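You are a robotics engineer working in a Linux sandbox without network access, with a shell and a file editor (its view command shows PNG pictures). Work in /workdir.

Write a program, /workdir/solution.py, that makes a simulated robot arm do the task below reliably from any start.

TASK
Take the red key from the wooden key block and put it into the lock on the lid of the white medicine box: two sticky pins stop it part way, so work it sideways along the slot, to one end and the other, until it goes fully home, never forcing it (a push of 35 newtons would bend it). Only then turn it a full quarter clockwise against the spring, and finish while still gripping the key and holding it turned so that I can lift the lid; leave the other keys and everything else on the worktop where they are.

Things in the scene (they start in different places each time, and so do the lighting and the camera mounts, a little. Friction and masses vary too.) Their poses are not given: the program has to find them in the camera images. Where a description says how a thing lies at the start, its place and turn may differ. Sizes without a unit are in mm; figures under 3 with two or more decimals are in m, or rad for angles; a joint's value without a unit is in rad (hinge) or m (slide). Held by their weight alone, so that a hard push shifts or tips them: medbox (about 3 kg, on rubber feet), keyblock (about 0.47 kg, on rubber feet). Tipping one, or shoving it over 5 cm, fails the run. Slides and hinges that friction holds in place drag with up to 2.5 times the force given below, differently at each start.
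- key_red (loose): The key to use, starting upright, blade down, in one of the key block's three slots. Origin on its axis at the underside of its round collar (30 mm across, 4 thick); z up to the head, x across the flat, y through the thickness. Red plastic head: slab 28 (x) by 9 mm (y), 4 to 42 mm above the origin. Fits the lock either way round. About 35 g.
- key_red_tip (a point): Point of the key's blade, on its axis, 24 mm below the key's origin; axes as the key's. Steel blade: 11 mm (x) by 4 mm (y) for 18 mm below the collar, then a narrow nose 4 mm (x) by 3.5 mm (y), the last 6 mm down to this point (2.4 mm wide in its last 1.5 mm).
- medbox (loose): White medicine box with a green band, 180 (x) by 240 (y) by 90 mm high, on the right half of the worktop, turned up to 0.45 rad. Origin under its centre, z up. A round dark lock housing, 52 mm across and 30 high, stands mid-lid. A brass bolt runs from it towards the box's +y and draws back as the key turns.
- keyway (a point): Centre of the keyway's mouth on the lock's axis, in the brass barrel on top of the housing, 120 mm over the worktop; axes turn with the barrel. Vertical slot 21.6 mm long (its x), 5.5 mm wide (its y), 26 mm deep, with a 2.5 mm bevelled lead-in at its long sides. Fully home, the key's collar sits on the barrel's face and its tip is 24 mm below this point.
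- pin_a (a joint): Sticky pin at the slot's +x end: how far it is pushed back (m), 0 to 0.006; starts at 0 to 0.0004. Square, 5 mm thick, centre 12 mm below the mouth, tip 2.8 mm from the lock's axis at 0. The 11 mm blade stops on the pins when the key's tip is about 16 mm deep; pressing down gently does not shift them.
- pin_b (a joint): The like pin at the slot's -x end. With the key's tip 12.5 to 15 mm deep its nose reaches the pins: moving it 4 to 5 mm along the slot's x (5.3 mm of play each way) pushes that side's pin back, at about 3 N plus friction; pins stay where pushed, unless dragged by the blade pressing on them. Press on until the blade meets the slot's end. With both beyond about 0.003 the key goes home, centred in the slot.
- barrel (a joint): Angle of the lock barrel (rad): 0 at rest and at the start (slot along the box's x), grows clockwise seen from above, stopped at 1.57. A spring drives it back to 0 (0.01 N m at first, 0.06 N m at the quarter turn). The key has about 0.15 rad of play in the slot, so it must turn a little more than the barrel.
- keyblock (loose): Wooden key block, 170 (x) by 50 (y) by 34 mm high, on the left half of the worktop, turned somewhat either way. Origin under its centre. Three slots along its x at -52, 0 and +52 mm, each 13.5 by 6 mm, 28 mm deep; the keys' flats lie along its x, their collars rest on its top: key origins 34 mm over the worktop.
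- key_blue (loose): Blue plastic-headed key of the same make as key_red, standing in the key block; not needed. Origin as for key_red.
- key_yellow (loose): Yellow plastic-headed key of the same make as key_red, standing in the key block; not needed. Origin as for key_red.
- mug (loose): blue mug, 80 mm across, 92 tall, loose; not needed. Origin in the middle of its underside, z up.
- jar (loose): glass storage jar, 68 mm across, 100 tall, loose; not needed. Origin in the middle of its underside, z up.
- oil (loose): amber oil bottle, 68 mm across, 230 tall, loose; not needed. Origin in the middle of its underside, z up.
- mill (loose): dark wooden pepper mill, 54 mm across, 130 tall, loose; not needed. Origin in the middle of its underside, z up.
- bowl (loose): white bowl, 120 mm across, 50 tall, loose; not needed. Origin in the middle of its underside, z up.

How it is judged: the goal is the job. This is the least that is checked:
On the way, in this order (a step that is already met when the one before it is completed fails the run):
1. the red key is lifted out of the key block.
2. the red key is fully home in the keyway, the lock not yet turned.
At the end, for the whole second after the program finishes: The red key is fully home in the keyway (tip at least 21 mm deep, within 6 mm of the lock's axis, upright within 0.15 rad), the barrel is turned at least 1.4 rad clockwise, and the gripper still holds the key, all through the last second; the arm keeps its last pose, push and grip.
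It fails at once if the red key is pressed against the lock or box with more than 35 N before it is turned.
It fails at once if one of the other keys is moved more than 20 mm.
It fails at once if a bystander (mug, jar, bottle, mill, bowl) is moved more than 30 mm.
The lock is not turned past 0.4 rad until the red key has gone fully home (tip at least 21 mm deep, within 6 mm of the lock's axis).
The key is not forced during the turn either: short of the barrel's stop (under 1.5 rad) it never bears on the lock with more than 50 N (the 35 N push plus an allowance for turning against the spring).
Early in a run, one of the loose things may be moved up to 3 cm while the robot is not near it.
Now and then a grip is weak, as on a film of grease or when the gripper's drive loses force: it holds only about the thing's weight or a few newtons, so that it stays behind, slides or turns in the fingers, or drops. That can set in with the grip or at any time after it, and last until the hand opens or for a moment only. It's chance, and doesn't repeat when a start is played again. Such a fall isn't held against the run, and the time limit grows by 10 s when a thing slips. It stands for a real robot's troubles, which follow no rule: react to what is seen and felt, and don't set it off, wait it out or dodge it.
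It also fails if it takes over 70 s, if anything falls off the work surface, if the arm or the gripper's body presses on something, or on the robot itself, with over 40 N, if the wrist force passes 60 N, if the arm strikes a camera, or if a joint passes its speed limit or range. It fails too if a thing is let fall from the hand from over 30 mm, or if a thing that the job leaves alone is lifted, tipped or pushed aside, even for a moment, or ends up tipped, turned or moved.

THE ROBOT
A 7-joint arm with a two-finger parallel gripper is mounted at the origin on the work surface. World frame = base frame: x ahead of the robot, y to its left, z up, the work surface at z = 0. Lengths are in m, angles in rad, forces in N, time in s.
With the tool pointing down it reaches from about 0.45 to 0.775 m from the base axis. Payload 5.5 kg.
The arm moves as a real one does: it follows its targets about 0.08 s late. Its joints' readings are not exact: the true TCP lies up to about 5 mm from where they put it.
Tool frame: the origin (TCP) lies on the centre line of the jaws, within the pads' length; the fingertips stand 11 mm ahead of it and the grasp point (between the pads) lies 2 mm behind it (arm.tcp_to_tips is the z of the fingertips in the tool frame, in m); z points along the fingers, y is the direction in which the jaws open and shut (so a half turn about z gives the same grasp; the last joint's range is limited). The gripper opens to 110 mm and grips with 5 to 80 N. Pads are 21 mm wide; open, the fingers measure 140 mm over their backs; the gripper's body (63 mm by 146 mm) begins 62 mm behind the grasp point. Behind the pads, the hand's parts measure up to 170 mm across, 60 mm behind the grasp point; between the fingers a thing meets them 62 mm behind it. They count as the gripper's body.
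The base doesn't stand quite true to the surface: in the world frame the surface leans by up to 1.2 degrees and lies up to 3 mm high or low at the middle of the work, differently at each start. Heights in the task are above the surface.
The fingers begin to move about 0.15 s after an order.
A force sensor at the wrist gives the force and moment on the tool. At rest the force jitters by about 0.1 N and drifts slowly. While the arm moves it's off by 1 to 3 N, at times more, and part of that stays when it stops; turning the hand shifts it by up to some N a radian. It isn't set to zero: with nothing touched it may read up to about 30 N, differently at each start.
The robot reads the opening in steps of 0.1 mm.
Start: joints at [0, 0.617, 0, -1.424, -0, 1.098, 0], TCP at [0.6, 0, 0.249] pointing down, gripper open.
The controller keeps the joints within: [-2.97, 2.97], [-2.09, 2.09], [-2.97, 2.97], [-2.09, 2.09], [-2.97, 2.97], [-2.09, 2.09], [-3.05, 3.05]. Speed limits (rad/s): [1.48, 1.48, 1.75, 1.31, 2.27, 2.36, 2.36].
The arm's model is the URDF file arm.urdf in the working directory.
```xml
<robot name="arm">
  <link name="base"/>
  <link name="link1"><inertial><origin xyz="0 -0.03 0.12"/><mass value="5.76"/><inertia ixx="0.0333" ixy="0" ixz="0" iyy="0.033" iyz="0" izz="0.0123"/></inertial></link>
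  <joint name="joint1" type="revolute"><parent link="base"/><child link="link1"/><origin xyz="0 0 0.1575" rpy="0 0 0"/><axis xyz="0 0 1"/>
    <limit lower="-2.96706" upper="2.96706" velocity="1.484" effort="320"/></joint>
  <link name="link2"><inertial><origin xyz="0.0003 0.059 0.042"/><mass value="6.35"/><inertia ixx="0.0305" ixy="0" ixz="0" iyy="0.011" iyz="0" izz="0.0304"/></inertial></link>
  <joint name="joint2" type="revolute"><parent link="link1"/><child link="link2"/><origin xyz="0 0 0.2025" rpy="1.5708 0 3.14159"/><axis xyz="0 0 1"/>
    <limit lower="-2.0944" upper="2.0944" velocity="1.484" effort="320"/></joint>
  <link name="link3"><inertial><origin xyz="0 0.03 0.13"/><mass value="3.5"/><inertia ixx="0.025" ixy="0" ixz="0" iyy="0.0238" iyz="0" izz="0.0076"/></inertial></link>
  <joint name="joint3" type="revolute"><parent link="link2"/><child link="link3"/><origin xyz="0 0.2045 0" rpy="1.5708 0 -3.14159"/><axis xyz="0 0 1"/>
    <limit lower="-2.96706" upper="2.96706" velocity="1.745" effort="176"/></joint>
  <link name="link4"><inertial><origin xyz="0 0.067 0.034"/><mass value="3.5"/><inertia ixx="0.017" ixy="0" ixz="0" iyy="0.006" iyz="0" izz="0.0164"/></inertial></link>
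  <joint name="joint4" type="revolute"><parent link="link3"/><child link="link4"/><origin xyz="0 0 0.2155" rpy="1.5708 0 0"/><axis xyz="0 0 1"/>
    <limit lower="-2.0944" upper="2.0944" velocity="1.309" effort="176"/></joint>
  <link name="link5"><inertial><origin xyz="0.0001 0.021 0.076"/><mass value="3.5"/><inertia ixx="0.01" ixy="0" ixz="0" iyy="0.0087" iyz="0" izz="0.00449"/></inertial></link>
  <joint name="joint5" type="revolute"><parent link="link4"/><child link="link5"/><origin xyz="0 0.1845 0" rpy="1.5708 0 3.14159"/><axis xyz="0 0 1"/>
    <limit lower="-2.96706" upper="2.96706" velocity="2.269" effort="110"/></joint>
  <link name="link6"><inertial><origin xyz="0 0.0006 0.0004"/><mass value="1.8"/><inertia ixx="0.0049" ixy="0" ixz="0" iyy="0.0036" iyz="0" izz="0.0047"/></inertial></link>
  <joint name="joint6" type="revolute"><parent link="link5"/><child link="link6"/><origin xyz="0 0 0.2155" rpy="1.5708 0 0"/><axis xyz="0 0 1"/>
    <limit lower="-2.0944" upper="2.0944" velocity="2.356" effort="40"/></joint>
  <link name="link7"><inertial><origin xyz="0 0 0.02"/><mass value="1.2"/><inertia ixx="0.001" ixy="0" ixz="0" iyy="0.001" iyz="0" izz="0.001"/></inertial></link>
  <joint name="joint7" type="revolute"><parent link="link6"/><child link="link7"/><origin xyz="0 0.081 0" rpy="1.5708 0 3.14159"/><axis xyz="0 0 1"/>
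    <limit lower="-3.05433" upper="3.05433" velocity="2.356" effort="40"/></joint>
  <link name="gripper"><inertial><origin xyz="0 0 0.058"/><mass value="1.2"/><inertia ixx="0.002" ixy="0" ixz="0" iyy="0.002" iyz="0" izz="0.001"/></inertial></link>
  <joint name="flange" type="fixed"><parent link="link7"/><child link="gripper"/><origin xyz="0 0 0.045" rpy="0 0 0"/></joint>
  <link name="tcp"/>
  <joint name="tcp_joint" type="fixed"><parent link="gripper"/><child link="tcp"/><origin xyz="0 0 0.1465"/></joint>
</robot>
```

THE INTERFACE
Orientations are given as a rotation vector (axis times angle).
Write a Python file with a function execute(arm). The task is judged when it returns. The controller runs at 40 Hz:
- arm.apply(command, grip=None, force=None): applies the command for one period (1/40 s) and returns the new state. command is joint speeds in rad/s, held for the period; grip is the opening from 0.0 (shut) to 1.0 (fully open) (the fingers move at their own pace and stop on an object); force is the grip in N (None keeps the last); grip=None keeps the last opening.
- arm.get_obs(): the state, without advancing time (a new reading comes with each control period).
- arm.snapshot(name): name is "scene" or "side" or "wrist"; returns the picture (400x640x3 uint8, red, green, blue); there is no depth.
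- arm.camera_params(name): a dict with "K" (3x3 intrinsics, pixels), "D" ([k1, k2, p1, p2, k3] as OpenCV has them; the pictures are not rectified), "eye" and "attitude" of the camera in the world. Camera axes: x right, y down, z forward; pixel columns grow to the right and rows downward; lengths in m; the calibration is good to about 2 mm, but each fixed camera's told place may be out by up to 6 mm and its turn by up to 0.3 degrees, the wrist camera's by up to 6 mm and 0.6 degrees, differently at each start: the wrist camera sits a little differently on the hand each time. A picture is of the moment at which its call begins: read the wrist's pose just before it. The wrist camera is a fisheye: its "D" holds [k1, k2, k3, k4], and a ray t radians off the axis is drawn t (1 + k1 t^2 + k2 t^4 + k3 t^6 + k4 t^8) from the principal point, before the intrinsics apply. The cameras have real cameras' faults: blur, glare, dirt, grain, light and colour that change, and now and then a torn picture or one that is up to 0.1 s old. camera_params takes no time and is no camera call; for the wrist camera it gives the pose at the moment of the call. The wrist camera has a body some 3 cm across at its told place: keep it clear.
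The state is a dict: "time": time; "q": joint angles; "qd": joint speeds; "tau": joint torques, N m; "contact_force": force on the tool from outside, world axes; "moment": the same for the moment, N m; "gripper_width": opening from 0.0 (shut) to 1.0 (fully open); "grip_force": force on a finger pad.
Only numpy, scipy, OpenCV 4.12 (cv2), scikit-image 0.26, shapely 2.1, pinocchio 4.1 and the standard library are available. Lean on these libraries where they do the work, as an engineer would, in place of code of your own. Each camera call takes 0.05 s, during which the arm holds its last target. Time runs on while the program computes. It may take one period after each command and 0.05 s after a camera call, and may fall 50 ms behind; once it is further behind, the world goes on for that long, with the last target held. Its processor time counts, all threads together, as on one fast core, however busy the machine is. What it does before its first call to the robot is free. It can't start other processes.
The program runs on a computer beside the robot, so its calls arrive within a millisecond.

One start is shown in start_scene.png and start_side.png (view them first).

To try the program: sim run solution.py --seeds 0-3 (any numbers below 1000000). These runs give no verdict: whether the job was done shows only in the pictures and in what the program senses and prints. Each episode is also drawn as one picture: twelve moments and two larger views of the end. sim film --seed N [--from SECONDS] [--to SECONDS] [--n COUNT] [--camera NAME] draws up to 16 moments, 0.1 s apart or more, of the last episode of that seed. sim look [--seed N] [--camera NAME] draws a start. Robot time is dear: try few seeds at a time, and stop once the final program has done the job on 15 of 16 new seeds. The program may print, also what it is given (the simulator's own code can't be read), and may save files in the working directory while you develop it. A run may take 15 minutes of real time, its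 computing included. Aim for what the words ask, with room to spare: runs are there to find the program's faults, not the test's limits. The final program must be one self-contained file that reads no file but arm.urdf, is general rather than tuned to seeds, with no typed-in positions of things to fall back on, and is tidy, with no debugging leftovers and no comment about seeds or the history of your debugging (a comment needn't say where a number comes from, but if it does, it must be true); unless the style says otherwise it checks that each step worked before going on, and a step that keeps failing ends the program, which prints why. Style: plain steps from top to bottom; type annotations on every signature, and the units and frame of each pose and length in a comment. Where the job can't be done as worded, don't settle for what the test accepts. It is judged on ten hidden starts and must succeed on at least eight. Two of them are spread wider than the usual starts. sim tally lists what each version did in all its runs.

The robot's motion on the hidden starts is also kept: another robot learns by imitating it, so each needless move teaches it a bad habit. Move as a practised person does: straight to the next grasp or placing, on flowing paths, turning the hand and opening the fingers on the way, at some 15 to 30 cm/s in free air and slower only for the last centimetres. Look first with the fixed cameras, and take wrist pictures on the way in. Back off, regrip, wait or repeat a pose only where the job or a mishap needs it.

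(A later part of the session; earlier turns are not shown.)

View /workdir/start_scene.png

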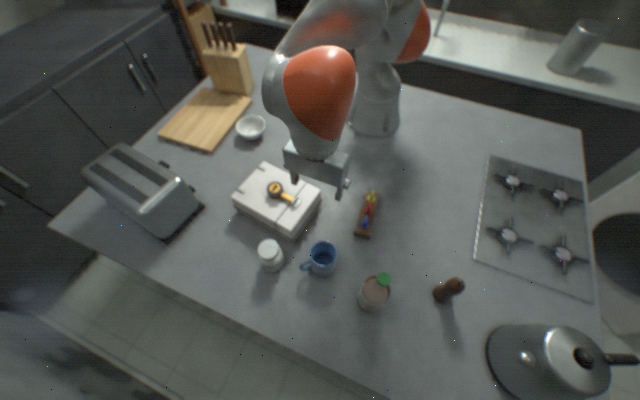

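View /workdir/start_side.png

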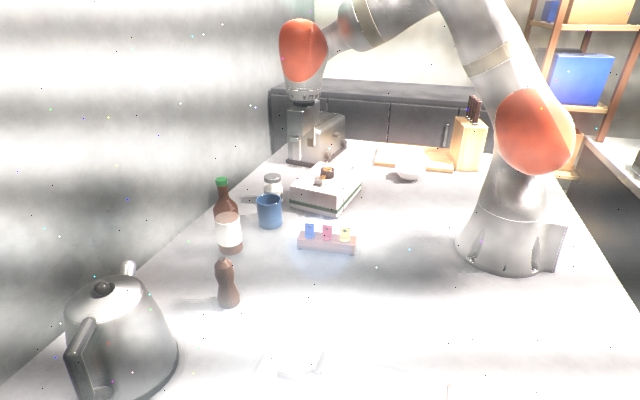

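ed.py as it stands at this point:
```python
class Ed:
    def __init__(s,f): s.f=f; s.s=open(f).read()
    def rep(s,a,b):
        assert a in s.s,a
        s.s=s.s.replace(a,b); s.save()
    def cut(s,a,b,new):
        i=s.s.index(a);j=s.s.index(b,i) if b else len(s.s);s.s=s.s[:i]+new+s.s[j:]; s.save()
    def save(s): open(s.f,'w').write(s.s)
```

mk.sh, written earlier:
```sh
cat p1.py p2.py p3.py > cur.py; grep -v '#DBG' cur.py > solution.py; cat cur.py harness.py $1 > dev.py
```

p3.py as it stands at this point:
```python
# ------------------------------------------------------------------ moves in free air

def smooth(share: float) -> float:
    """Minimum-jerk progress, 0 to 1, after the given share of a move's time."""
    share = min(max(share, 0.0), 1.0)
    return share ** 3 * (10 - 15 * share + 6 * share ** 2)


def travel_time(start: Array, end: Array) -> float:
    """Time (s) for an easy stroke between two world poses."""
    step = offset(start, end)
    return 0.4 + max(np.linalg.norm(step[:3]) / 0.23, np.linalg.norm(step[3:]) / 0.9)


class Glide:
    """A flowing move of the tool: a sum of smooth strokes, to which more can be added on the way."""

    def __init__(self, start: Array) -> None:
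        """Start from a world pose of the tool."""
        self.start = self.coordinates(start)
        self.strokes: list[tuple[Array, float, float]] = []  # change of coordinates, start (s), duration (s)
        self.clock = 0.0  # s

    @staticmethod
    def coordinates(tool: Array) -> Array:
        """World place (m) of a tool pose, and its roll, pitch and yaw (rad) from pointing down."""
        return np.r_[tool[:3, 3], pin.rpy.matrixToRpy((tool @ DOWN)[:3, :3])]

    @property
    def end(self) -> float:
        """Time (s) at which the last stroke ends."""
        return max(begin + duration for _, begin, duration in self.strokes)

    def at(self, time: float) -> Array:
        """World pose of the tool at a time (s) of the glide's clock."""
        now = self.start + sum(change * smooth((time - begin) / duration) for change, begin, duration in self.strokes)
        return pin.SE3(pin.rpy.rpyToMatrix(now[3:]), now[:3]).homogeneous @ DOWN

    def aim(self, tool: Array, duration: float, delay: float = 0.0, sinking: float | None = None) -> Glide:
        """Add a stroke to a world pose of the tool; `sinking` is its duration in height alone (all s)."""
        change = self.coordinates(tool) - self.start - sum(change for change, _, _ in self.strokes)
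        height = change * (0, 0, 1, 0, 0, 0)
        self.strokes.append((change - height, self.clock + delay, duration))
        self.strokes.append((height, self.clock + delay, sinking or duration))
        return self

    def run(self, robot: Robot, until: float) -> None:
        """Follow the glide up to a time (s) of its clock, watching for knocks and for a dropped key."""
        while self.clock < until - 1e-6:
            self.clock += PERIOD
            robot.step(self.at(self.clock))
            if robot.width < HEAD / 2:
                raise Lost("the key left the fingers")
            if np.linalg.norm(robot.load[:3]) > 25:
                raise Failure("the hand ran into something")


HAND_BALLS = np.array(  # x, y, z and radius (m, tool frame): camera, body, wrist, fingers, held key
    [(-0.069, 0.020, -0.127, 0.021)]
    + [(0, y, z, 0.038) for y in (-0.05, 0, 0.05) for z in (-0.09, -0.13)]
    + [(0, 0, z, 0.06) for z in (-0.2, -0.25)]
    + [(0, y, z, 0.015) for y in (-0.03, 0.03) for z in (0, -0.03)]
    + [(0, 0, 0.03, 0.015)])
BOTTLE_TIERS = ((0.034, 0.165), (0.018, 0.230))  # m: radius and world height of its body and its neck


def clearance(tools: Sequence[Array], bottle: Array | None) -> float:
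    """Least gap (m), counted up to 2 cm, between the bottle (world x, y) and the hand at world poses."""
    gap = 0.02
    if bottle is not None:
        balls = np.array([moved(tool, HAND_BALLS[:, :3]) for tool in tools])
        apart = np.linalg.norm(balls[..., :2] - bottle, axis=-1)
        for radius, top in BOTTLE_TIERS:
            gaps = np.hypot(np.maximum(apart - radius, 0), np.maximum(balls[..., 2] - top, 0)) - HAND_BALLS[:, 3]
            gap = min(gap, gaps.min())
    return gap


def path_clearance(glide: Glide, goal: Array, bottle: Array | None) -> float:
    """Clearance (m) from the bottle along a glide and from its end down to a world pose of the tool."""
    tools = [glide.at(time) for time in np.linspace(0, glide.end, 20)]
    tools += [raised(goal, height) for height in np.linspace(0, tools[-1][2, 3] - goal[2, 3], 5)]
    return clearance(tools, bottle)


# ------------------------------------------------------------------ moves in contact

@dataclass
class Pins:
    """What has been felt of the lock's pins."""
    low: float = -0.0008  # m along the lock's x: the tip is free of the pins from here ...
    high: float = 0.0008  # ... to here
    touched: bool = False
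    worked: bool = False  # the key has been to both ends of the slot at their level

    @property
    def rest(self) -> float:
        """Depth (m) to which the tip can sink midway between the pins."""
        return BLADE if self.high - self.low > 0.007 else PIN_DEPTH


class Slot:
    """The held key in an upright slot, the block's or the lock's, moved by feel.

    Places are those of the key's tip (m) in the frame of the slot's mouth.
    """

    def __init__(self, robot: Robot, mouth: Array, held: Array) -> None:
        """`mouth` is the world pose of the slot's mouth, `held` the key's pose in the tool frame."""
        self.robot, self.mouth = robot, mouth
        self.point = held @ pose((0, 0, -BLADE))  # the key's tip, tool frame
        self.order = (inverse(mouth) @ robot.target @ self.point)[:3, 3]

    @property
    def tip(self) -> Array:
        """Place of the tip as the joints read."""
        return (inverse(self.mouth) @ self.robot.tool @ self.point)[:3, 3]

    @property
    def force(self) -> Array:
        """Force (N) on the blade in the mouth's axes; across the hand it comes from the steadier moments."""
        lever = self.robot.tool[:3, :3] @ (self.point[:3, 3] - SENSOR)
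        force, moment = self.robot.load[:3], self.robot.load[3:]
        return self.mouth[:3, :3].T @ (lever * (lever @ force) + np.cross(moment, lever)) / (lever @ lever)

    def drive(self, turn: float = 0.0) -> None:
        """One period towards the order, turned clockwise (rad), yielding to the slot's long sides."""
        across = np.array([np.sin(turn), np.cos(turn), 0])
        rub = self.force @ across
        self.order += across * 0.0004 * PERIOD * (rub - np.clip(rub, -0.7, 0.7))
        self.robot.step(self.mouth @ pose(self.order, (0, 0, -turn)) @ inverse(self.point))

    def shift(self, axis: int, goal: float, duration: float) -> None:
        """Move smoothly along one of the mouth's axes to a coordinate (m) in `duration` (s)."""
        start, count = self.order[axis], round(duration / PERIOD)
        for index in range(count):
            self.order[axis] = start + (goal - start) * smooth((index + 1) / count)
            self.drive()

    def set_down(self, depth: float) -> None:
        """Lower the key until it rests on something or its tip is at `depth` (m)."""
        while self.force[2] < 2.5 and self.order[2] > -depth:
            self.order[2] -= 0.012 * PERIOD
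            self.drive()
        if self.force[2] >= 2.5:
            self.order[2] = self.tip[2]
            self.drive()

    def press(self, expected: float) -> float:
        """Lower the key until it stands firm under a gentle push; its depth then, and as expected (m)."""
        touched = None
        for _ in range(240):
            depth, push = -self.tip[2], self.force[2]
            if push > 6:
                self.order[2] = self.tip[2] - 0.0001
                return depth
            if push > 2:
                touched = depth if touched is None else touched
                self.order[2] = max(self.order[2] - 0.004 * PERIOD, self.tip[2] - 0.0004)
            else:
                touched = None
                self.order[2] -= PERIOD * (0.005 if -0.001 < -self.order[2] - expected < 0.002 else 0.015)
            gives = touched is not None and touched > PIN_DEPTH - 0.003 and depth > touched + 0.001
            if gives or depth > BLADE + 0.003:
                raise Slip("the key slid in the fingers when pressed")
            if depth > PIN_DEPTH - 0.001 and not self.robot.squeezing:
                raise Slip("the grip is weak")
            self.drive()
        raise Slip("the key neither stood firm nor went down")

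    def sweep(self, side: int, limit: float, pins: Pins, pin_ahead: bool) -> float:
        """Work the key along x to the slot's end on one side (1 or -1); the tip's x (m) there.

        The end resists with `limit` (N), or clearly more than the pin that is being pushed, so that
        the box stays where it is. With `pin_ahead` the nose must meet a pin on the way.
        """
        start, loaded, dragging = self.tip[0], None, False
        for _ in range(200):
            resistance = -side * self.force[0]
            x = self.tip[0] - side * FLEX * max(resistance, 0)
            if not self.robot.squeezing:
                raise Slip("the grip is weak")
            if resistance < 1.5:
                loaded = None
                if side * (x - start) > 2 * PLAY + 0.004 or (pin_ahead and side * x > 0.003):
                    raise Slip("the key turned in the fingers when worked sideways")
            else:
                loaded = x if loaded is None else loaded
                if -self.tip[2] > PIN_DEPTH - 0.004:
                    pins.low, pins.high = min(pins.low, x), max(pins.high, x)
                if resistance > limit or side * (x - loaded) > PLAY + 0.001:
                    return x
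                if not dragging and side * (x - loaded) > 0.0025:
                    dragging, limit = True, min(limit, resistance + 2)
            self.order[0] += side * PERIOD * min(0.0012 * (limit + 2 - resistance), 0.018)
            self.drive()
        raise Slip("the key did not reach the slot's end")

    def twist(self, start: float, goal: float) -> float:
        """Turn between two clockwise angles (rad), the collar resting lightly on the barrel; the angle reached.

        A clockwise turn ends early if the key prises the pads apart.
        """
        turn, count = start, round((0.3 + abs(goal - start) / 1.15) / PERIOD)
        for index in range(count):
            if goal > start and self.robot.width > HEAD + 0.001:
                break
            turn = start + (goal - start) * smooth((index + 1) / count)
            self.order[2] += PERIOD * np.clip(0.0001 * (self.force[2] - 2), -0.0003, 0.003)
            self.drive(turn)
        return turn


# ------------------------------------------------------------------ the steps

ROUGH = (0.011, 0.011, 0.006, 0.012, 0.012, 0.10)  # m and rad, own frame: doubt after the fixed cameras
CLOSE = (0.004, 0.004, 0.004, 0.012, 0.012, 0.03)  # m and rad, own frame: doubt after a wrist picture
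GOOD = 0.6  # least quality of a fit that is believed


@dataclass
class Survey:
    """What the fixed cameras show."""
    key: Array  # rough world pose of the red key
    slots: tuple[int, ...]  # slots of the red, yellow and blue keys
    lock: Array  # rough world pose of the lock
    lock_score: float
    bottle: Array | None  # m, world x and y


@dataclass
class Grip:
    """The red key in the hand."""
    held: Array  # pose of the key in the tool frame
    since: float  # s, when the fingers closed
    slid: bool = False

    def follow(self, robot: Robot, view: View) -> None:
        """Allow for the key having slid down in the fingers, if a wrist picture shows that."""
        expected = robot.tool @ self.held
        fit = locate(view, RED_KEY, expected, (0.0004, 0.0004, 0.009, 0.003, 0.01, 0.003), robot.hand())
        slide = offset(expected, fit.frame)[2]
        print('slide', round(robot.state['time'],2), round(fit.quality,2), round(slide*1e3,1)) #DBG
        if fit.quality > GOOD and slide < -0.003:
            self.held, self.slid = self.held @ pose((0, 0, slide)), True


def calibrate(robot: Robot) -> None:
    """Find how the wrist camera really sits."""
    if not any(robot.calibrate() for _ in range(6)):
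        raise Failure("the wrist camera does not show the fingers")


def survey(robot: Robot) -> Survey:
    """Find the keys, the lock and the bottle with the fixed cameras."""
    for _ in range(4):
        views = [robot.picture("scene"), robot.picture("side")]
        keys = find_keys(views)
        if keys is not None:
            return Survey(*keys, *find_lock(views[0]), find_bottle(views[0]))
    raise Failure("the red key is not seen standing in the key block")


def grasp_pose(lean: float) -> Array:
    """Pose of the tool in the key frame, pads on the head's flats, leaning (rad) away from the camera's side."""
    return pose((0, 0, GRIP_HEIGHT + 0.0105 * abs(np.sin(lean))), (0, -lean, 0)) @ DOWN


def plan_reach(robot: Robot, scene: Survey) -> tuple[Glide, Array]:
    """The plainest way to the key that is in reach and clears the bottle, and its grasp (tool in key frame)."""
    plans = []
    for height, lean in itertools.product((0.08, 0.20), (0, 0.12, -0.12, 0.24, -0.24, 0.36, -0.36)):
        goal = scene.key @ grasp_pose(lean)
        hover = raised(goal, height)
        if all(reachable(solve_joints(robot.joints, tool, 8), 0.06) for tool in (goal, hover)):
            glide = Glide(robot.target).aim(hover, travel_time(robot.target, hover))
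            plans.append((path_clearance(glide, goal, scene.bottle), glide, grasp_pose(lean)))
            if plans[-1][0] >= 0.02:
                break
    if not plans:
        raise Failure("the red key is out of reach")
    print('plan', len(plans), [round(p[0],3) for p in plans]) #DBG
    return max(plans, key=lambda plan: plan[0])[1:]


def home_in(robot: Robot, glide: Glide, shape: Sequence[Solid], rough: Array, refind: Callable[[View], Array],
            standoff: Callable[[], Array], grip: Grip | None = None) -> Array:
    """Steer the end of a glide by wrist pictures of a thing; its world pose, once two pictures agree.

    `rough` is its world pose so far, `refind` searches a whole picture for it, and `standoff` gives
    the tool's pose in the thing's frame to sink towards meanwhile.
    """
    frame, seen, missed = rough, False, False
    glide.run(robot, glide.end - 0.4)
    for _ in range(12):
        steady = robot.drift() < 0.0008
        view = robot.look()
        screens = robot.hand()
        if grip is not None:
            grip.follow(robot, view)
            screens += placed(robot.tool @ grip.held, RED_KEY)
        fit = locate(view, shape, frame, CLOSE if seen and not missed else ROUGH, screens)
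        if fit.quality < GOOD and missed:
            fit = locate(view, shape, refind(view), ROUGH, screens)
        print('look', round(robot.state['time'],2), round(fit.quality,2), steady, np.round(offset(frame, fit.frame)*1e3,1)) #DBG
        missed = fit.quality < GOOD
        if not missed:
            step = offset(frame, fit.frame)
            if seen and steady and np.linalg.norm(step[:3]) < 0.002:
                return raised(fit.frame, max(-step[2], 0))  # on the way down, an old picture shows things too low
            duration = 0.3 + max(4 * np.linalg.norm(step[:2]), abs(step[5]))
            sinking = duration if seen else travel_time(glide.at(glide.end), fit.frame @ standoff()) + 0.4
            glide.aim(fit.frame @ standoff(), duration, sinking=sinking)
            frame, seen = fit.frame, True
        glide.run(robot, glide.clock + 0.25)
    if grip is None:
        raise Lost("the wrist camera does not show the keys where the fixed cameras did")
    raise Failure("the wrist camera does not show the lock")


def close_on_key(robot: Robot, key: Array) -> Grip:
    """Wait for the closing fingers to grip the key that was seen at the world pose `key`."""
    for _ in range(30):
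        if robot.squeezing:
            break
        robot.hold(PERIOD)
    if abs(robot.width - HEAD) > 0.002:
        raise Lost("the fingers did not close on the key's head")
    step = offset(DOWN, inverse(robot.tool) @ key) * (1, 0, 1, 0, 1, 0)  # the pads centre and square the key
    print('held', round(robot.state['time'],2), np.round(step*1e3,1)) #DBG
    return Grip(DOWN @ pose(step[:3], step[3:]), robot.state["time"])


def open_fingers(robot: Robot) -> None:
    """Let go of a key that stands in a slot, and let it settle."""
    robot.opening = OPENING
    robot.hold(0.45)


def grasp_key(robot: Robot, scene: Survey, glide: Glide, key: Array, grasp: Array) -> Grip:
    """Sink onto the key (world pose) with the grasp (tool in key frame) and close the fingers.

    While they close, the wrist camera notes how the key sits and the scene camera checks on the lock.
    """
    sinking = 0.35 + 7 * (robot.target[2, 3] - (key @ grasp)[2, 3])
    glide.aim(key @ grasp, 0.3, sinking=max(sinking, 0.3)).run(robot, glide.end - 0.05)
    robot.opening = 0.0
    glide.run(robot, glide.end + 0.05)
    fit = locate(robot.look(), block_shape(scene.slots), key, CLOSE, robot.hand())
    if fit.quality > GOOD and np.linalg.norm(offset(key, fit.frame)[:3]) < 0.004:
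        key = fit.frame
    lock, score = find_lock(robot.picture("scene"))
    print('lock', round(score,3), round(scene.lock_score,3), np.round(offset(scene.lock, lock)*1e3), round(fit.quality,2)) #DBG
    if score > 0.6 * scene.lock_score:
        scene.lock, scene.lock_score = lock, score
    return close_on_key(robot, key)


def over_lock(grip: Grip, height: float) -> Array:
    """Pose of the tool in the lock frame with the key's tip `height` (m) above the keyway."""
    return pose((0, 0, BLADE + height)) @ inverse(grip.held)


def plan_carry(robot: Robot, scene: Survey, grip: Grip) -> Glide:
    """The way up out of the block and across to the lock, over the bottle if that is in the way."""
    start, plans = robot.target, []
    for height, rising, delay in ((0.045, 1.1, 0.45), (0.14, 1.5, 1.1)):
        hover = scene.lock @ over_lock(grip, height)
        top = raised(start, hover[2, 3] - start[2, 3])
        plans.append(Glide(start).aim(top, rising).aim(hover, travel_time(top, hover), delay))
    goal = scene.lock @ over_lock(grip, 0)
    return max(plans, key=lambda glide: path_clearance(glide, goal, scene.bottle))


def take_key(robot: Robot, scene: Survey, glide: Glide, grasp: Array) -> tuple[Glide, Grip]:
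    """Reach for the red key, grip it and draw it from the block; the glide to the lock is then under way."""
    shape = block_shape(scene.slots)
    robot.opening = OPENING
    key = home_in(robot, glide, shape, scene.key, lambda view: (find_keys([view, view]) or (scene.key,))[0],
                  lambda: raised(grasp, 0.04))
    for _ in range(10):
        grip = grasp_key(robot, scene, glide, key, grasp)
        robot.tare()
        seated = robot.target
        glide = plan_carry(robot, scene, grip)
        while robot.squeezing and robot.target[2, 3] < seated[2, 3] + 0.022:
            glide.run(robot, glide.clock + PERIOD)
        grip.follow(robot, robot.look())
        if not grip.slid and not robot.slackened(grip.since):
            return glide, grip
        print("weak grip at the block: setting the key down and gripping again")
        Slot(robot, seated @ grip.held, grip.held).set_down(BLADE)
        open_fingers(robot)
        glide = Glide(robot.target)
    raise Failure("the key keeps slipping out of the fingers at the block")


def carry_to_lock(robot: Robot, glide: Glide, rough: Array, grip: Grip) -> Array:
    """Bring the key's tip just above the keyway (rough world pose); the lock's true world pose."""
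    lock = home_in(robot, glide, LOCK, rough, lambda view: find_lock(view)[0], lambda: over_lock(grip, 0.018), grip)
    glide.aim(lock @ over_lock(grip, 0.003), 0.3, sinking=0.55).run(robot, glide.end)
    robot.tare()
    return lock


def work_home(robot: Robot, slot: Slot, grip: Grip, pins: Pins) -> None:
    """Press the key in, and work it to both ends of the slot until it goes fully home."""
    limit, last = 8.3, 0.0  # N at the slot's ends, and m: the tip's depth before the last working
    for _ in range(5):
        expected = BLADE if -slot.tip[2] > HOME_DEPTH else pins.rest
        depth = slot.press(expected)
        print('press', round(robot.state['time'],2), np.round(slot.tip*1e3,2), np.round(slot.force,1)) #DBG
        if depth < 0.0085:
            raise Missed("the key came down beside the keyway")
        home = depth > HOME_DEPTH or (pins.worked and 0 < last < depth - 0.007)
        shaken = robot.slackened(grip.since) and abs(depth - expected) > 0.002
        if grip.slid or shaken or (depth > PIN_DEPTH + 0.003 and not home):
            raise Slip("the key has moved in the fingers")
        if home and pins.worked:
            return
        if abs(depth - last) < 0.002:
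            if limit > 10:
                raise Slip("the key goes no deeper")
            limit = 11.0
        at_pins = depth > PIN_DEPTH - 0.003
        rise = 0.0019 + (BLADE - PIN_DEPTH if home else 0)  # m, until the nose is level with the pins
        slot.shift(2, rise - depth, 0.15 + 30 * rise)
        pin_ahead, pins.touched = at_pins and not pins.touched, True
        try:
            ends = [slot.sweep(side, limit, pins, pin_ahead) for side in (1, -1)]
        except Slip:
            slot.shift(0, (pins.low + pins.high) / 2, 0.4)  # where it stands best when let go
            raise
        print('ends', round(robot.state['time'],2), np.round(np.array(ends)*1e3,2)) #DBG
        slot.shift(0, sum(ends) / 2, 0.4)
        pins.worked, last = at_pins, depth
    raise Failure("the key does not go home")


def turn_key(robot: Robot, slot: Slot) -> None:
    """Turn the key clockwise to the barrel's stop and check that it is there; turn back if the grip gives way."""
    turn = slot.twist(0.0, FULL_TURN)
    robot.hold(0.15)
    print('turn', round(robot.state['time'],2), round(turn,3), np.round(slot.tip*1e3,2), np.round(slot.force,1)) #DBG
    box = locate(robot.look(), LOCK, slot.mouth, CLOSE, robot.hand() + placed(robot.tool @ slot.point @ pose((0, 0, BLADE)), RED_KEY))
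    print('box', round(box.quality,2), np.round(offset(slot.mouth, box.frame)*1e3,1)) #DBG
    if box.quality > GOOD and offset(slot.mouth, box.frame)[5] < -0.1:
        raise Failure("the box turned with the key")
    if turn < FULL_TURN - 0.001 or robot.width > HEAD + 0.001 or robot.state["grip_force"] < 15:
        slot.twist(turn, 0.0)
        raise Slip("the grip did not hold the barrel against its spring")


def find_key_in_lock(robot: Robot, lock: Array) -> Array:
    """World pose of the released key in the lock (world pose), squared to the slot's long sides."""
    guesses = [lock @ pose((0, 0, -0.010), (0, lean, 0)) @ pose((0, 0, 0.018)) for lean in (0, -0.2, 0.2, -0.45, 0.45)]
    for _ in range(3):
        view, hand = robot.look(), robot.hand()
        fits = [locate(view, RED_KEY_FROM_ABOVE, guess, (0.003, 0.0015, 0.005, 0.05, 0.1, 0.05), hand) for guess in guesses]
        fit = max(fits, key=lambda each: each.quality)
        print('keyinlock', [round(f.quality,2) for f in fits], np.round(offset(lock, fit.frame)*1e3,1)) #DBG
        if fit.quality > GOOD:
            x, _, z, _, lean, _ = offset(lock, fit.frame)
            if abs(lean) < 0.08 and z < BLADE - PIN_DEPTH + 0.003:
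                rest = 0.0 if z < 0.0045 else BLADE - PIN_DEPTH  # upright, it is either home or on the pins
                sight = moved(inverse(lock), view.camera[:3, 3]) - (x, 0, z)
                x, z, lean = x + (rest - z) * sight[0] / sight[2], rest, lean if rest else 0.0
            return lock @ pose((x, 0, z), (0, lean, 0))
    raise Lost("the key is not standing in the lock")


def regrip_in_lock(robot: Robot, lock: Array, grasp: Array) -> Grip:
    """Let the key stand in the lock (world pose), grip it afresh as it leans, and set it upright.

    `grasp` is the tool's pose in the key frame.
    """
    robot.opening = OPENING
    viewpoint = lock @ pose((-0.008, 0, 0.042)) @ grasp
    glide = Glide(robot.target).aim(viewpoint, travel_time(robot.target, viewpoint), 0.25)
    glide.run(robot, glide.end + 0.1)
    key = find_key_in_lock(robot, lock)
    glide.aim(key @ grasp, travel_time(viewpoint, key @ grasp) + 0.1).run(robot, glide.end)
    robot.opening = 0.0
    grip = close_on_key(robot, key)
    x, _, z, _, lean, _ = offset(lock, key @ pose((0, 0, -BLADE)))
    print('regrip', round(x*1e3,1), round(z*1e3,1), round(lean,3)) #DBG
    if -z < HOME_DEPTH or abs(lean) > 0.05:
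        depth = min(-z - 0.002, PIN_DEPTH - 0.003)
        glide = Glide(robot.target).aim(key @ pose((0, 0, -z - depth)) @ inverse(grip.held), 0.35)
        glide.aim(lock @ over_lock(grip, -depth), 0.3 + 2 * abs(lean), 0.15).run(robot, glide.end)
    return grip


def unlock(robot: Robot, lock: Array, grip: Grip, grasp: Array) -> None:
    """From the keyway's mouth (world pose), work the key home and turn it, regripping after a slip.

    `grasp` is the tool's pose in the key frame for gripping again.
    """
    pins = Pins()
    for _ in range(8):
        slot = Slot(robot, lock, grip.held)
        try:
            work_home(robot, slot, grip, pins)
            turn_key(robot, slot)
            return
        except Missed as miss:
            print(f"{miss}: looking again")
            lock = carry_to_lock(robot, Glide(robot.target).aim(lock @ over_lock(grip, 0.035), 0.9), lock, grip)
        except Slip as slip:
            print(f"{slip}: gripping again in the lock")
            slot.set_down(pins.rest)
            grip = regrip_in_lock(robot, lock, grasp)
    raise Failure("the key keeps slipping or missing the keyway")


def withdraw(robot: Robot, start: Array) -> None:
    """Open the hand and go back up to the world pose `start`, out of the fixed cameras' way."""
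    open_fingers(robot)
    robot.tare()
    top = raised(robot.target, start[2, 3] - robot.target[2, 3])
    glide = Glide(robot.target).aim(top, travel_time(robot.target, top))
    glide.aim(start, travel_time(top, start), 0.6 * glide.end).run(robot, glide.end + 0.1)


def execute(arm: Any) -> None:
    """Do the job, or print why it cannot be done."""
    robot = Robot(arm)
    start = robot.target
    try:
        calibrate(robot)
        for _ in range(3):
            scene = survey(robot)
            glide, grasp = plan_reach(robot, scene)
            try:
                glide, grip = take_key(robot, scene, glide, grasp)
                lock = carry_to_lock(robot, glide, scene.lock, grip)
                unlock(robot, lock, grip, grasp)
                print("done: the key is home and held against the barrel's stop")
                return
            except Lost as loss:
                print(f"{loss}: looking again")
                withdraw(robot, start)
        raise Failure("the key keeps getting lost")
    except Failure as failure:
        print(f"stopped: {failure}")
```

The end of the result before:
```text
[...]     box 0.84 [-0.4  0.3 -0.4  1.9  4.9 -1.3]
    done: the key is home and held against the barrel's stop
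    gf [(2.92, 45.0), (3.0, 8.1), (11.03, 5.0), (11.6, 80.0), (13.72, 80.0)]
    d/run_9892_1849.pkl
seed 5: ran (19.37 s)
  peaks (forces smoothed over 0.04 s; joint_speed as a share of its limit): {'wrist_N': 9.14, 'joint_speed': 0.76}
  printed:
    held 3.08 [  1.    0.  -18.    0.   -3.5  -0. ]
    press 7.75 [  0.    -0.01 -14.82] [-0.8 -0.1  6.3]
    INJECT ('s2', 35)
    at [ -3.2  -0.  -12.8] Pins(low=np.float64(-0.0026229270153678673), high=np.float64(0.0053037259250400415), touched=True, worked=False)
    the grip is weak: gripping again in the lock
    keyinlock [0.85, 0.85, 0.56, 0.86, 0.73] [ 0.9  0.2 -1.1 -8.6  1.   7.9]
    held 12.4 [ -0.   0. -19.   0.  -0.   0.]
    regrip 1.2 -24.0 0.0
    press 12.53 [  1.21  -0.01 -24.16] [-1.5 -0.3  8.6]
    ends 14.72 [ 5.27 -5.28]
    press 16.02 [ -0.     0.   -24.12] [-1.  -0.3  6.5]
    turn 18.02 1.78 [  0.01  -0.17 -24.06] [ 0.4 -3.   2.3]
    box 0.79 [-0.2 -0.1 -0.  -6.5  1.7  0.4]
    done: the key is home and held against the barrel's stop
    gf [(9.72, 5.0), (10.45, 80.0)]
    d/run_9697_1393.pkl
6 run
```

```bash
cd /workdir; python3 - <<'E'
from ed import Ed
e=Ed('p3.py')
e.rep('''    worked: bool = False  # the key has been to both ends of the slot at their level

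''','''
    @property
    def parted(self) -> bool:
        """Whether they are far enough apart for the blade."""
        return self.high - self.low > 0.007

''')
e.rep("BLADE if self.high - self.low > 0.007 else","BLADE if self.parted else")
e.rep("pins.worked and 0","pins.parted and 0");e.rep("home and pins.worked","home and pins.parted")
e.rep("        pins.worked, last = at_pins, depth","        last = depth")
e.rep("        at_pins = depth > PIN_DEPTH - 0.003\n","")
e.rep("pin_ahead, pins.touched = at_pins and not pins.touched, True","pin_ahead, pins.touched = depth > PIN_DEPTH - 0.002 and not pins.touched, True")
e.rep("if -self.tip[2] > PIN_DEPTH - 0.004:","if dragging or -self.tip[2] > PIN_DEPTH - 0.004:")
e.rep('''        seated = robot.target
''','''        mouth = robot.target @ grip.held
        height = robot.target[2, 3]
''')
e.rep("seated[2, 3] + 0.022","height + 0.022");e.rep("Slot(robot, seated @ grip.held,","Slot(robot, mouth,")
E
sh mk.sh; cat > t11.py <<'E'
from cur import *
import cur,pickle,glob
np.set_printoptions(precision=2,suppress=True,linewidth=200)
def V(p): return View(p[3],p[2]['K'],p[2]['D'],pose(p[2]['eye'],p[2]['attitude']),p[0]=='wrist')
def H(p): return placed(forward(p[4]['q']),hand_shape(p[4]['gripper_width']*.11))
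rng=np.random.default_rng(1);good=[];bad=[];hz=[]
for f in sorted(glob.glob('d/run_*')):
    pics=pickle.load(open(f,'rb'))[1];w=[p for p in pics if p[0]=='wrist'];vs=[V([p for p in pics if p[0]==n][0]) for n in('scene','side')]
    K,sl=find_keys(vs);L=find_lock(V([p for p in pics if p[0]=='scene'][1]))[0]
    g=plan_grid((-.5,.5),.225);r,gr,b=cv2.split(plan_view(vs[0],g));cap=spots((gr-np.maximum(r,b))/(r+gr+b+.5)).max()
    v=V(w[0]);m=locate(replace(v,camera=np.eye(4)),placed(inverse(v.camera),H(w[0])),np.eye(4),[.0035]*3+[.005]*3)
    out=[]
    for S,G0,p in((block_shape(sl),K,w[2]),(LOCK,L,[p for p in w if forward(p[4]['q'])[1,3]<-.03][1])):
        v=V(p);v.camera=v.camera@inverse(m.frame);T=max([locate(v,S,G0,ROUGH,H(p)) for _ in range(3)],key=lambda f:f.quality)
        for d in(.015,.03,.045):
            n=0
            for _ in range(8):
                a=rng.uniform(0,7);F=locate(v,S,T.frame@pose((d*np.cos(a),d*np.sin(a),0),(0,0,rng.normal()*.06)),ROUGH,H(p));ok=np.linalg.norm(offset(T.frame,F.frame)[:3])<.002;(good if ok else bad).append(F.quality);n+=ok
            out.append(n)
        R=(find_keys([v,v]) or [np.eye(4)])[0] if S is not LOCK else find_lock(v)[0];out.append('refind %.0f'%(1e3*np.linalg.norm(offset(T.frame,R)[:2])))
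        hv=replace(v,image=np.clip(v.image*.35+130+rng.normal(size=v.image.shape)*2,0,255).astype('u1'));F=locate(hv,S,T.frame@pose((.004,.004,0)),ROUGH,H(p));out.append('haze %.2f %.1f'%(F.quality,1e3*np.linalg.norm(offset(T.frame,F.frame)[:3])))
    print(f[6:15],'cap %.3f cal %.2f'%(cap,m.quality),out)
print(np.percentile(good,[0,5,50]),np.sort(bad)[-25:],len(bad))
E
python3 t11.py
cat > f3.py <<'E'
# dev only: leaned grasp, missed keyway, slide in transit
_SPEC={9634:'bottle',9795:'miss',9794:'slide',9646:'left'}
def _k(r): return _SPEC[int(r.pics[1][2]['eye'][0]*1e4)]
_sv=survey;_hi=home_in;_st={}
def survey(robot):
    s=_sv(robot)
    if _k(robot.arm)=='bottle': s.bottle=moved(s.key,np.array([.085,.01,0]))[:2]
    return s
def home_in(robot,glide,shape,*a):
    if shape is LOCK and 'n' not in _st: _st['n']=len(robot.arm.log)+35
    f=_hi(robot,glide,shape,*a)
    if shape is LOCK and _k(robot.arm)=='miss' and 'm' not in _st: _st['m']=1;f=f@pose((0,.0065,0))
    return f
def _fault(s,grip,force):
    if _k(s)=='slide' and 0<=len(s.log)-_st.get('n',1e9)<2: return 0.0095/.11,force
    if _k(s)=='left' and grip==0 and 'l' not in _st and s.log[-1][0]['grip_force']>50: _st['l']=len(s.log)
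    if _k(s)=='left' and 0<=len(s.log)-_st.get('l',1e9)<12 and grip==0: return 0.0092/.11,force
    return grip,force
E
sh mk.sh f3.py; sim run dev.py --seeds 0-3 | grep -v "drawn\|plan 1\|lock 0"
```

```text
10021_166 cap 0.095 cal 0.84 [np.int64(8), np.int64(8), np.int64(8), 'refind 15', 'haze 0.88 1.3', np.int64(8), np.int64(8), np.int64(2), 'refind 60', 'haze 0.62 0.3']
9495_1355 cap 0.099 cal 0.86 [np.int64(8), np.int64(8), np.int64(8), 'refind 5', 'haze 0.95 0.3', np.int64(8), np.int64(8), np.int64(2), 'refind 4', 'haze 0.71 0.1']
9634_1565 cap 0.080 cal 0.87 [np.int64(8), np.int64(8), np.int64(6), 'refind 0', 'haze 0.99 0.1', np.int64(8), np.int64(8), np.int64(5), 'refind 1', 'haze 0.80 0.1']
9646_1519 cap 0.100 cal 0.94 [np.int64(8), np.int64(8), np.int64(5), 'refind 3', 'haze 0.87 0.6', np.int64(8), np.int64(8), np.int64(5), 'refind 5', 'haze 0.69 0.1']
9697_1393 cap 0.084 cal 0.96 [np.int64(8), np.int64(8), np.int64(7), 'refind 10', 'haze 0.79 0.3', np.int64(8), np.int64(8), np.int64(5), 'refind 37', 'haze 0.61 0.1']
9770_1574 cap 0.093 cal 0.94 [np.int64(8), np.int64(8), np.int64(6), 'refind 9', 'haze 0.74 0.7', np.int64(8), np.int64(8), np.int64(3), 'refind 397', 'haze 0.67 0.3']
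9778_1646 cap 0.082 cal 0.94 [np.int64(8), np.int64(8), np.int64(5), 'refind 5', 'haze 0.93 0.1', np.int64(8), np.int64(8), np.int64(1), 'refind 65', 'haze 0.74 0.1']
9794_1604 cap 0.091 cal 0.87 [np.int64(8), np.int64(8), np.int64(8), 'refind 6', 'haze 0.95 0.3', np.int64(8), np.int64(8), np.int64(4), 'refind 4', 'haze 0.69 0.0']
9795_1456 cap 0.083 cal 0.97 [np.int64(8), np.int64(8), np.int64(7), 'refind 2', 'haze 0.89 0.1', np.int64(8), np.int64(8), np.int64(6), 'refind 3', 'haze 0.78 0.3']
9818_1791 cap 0.026 cal 0.92 [np.int64(8), np.int64(8), np.int64(6), 'refind 4', 'haze 0.75 0.1', np.int64(8), np.int64(8), np.int64(4), 'refind 4', 'haze 0.65 0.2']
9892_1849 cap 0.083 cal 0.91 [np.int64(8), np.int64(8), np.int64(8), 'refind 9', 'haze 0.83 0.1', np.int64(8), np.int64(8), np.int64(2), 'refind 4', 'haze 0.72 0.3']
[0.26 0.76 0.88] [0.22 0.22 0.22 0.23 0.23 0.23 0.24 0.24 0.24 0.25 0.25 0.26 0.26 0.26 0.26 0.27 0.27 0.28 0.29 0.29 0.3  0.31 0.31 0.32 0.38] 63
seed 0: ran (15.27 s)
  peaks (forces smoothed over 0.04 s; joint_speed as a share of its limit): {'wrist_N': 8.47, 'joint_speed': 0.79}
  printed:
    plan 6 [np.float64(-0.02), np.float64(-0.006), np.float64(-0.021), np.float64(0.01), np.float64(-0.031), 0.02]
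    look 1.7 1.0 False [ -0.2  -4.1   6.5  11.2   1.  146.1]
    look 2.0 1.0 False [-0.   0.1 -0.3  2.1 -1.9 -4.1]
    look 2.3 0.96 True [-0.1  0.3  0.1  1.   3.1 -4.8]
    held 3.35 [ -7.9  -0.  -20.7   0.  363.5  -0. ]
    slide 3.67 0.0 0.0
    slide 5.67 0.0 0.0
    look 5.67 0.95 False [ 1.   4.8  1.5  2.6  8.3 25.1]
    slide 5.97 0.0 0.0
    look 5.97 0.99 False [ 0.3 -0.3  0.   4.5  7.3  5.4]
    slide 6.28 0.0 0.0
    look 6.28 0.98 True [-0.1 -0.2  0.2  1.9  2.7 -2.3]
    press 8.32 [  0.07  -0.   -15.55] [-1.6 -0.4  7.1]
    ends 10.68 [ 5.22 -5.32]
    press 11.93 [ -0.04  -0.01 -23.76] [-1.3 -0.3  6.5]
    turn 13.93 1.78 [  0.95  -0.06 -23.38] [ 2.6 -1.8  4.1]
    box 0.82 [ 0.6 -0.4 -0.5 -3.2 -5.2 -0.6]
    done: the key is home and held against the barrel's stop
    gf []
    d/run_9634_1565.pkl
seed 1: ran (16.95 s)
  peaks (forces smoothed over 0.04 s; joint_speed as a share of its limit): {'wrist_N': 9.93, 'joint_speed': 0.76}
  printed:
    look 1.45 0.99 False [ -4.8   0.5  -1.2 -10.3   9.7   5.8]
    look 1.75 0.97 False [-0.1 -0.2  0.6  0.   4.3 -4.3]
    look 2.05 0.98 True [ 0.3  0.   0.6  2.1  1.9 -2.8]
    held 3.12 [ -0.1   0.  -18.8   0.   -3.6  -0. ]
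    slide 3.45 0.94 1.8
    slide 5.35 0.94 0.5
    look 5.35 0.92 False [ -7.6   1.8  -2.4   9.   15.4 -36.3]
    slide 5.65 0.82 -0.6
    look 5.65 0.91 False [ 0.2 -0.2 -0.1  3.2  3.7 -0.1]
    slide 5.95 0.88 -0.8
    look 5.95 0.95 True [ 0.2  0.   0.2 -0.5  0.1  0.3]
    press 6.83 [ 0.01 -0.01  0.03] [-0.3  0.4  6.1]
    the key came down beside the keyway: looking again
    slide 7.33 0.88 1.6
    look 7.33 0.93 True [-0.1 -6.4  0.2 -0.7 -1.4  1.2]
    slide 7.62 0.88 1.4
    look 7.62 0.94 False [ 0.  -0.  -0.2  0.2  0.1 -1.3]
    slide 7.92 0.82 1.0
    look 7.92 0.93 True [ 0.1 -0.   0.  -0.   0.9 -0.3]
    press 9.95 [  0.04  -0.03 -15.34] [-0.7  0.5  6.1]
    ends 12.38 [ 5.16 -5.37]
    press 13.6 [ -0.09  -0.01 -23.64] [-0.9  0.6  7. ]
    turn 15.6 1.78 [  0.06  -0.13 -23.52] [ 0.3 -1.7  1.6]
    box 0.85 [-0.  -0.1  0.5 -8.6 -3.8  2.3]
    done: the key is home and held against the barrel's stop
    gf []
    d/run_9795_1456.pkl
seed 2: ran (18.32 s)
  peaks (forces smoothed over 0.04 s; joint_speed as a share of its limit): {'wrist_N': 7.72, 'joint_speed': 0.76}
  printed:
    look 1.27 0.95 False [ -6.7  -8.2   1.   15.5   6.3 -32.7]
    look 1.57 0.99 False [  0.1   0.3   0.2  -0.9  -1.7 -11.5]
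    look 1.88 0.96 True [ 0.4  0.3  1.3 -3.4  3.4 -0.4]
    held 2.95 [ -0.1   0.  -18.9  -0.   -3.2  -0. ]
    slide 3.27 0.89 -0.8
    slide 5.55 0.86 -8.4
    look 5.55 0.84 False [ -8.4 -14.8  -4.8   9.5   3.6 -65.4]
    slide 5.85 0.82 -0.0
    look 5.85 0.84 False [ 0.2  0.   0.1  2.8  1.9 -2.1]
    slide 6.15 0.83 0.0
    look 6.15 0.86 True [ 0.1 -0.1  0.2  1.9 -1.5  1.8]
    press 8.43 [  0.04  -0.01 -16.68] [-0.6  0.1  6.3]
    the key has moved in the fingers: gripping again in the lock
    keyinlock [0.82, 0.77, 0.78, 0.83, 0.77] [ -0.7  -0.4   6.7  -4.1  21.9 -28.6]
    held 10.35 [  0.   0. -19.  -0.  -0.   0.]
    regrip -0.6 -15.5 0.022
    press 11.3 [  0.04  -0.01 -15.76] [-0.9  0.2  6.8]
    ends 13.75 [ 4.56 -5.94]
    press 14.97 [ -0.7   -0.01 -23.86] [-1.1  0.1  6.3]
    turn 16.98 1.78 [  0.21   0.6  -23.73] [1.9 4.7 1.6]
    box 0.86 [-0.1  0.2 -0.2  1.9  4.2 -0.3]
    done: the key is home and held against the barrel's stop
    gf [(4.38, 0.0), (4.42, 80.0)]
    d/run_9794_1604.pkl
seed 3: ran (16.85 s)
  peaks (forces smoothed over 0.04 s; joint_speed as a share of its limit): {'wrist_N': 22.63, 'joint_speed': 0.76}
  printed:
    look 1.6 1.0 False [-8.3  1.5 -0.1 14.4 -5.7 26.2]
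    look 1.9 0.95 False [-0.1 -0.1 -0.7 -0.9 -9.6 -2. ]
    look 2.2 0.93 True [ 0.4  0.   0.2 -2.9 -2.  -2. ]
    held 3.27 [  0.1   0.  -18.6   0.   -2.3  -0. ]
    slide 3.45 1.0 0.1
    weak grip at the block: setting the key down and gripping again
    held 4.9 [  0.1   0.  -18.7   0.   -3.3  -0. ]
    slide 5.22 0.94 -0.8
    slide 7.2 1.0 1.7
    look 7.2 0.92 False [ -8.4  -0.8  -2.1   5.8 -13.2 -48.6]
    slide 7.5 1.0 3.1
    look 7.5 0.86 False [ 0.  -0.1 -0.1  2.4 -2.   0.9]
    slide 7.8 1.0 3.1
    look 7.8 0.85 True [ 0.1 -0.1  0.2  0.9 -1.9  1.7]
    press 9.78 [  0.02  -0.01 -15.18] [-0.8  0.2  6.1]
    ends 12.28 [ 5.44 -5.08]
    press 13.5 [  0.2   -0.02 -23.48] [-1.1  0.3  7.6]
    turn 15.5 1.78 [  0.16  -0.25 -23.35] [-0.6 -2.8  2. ]
    box 0.85 [-0.1 -0.1 -0.   0.5  0.2 -0.5]
    done: the key is home and held against the barrel's stop
    gf [(3.45, 0.0)]
    d/run_9646_1519.pkl
4 run
```

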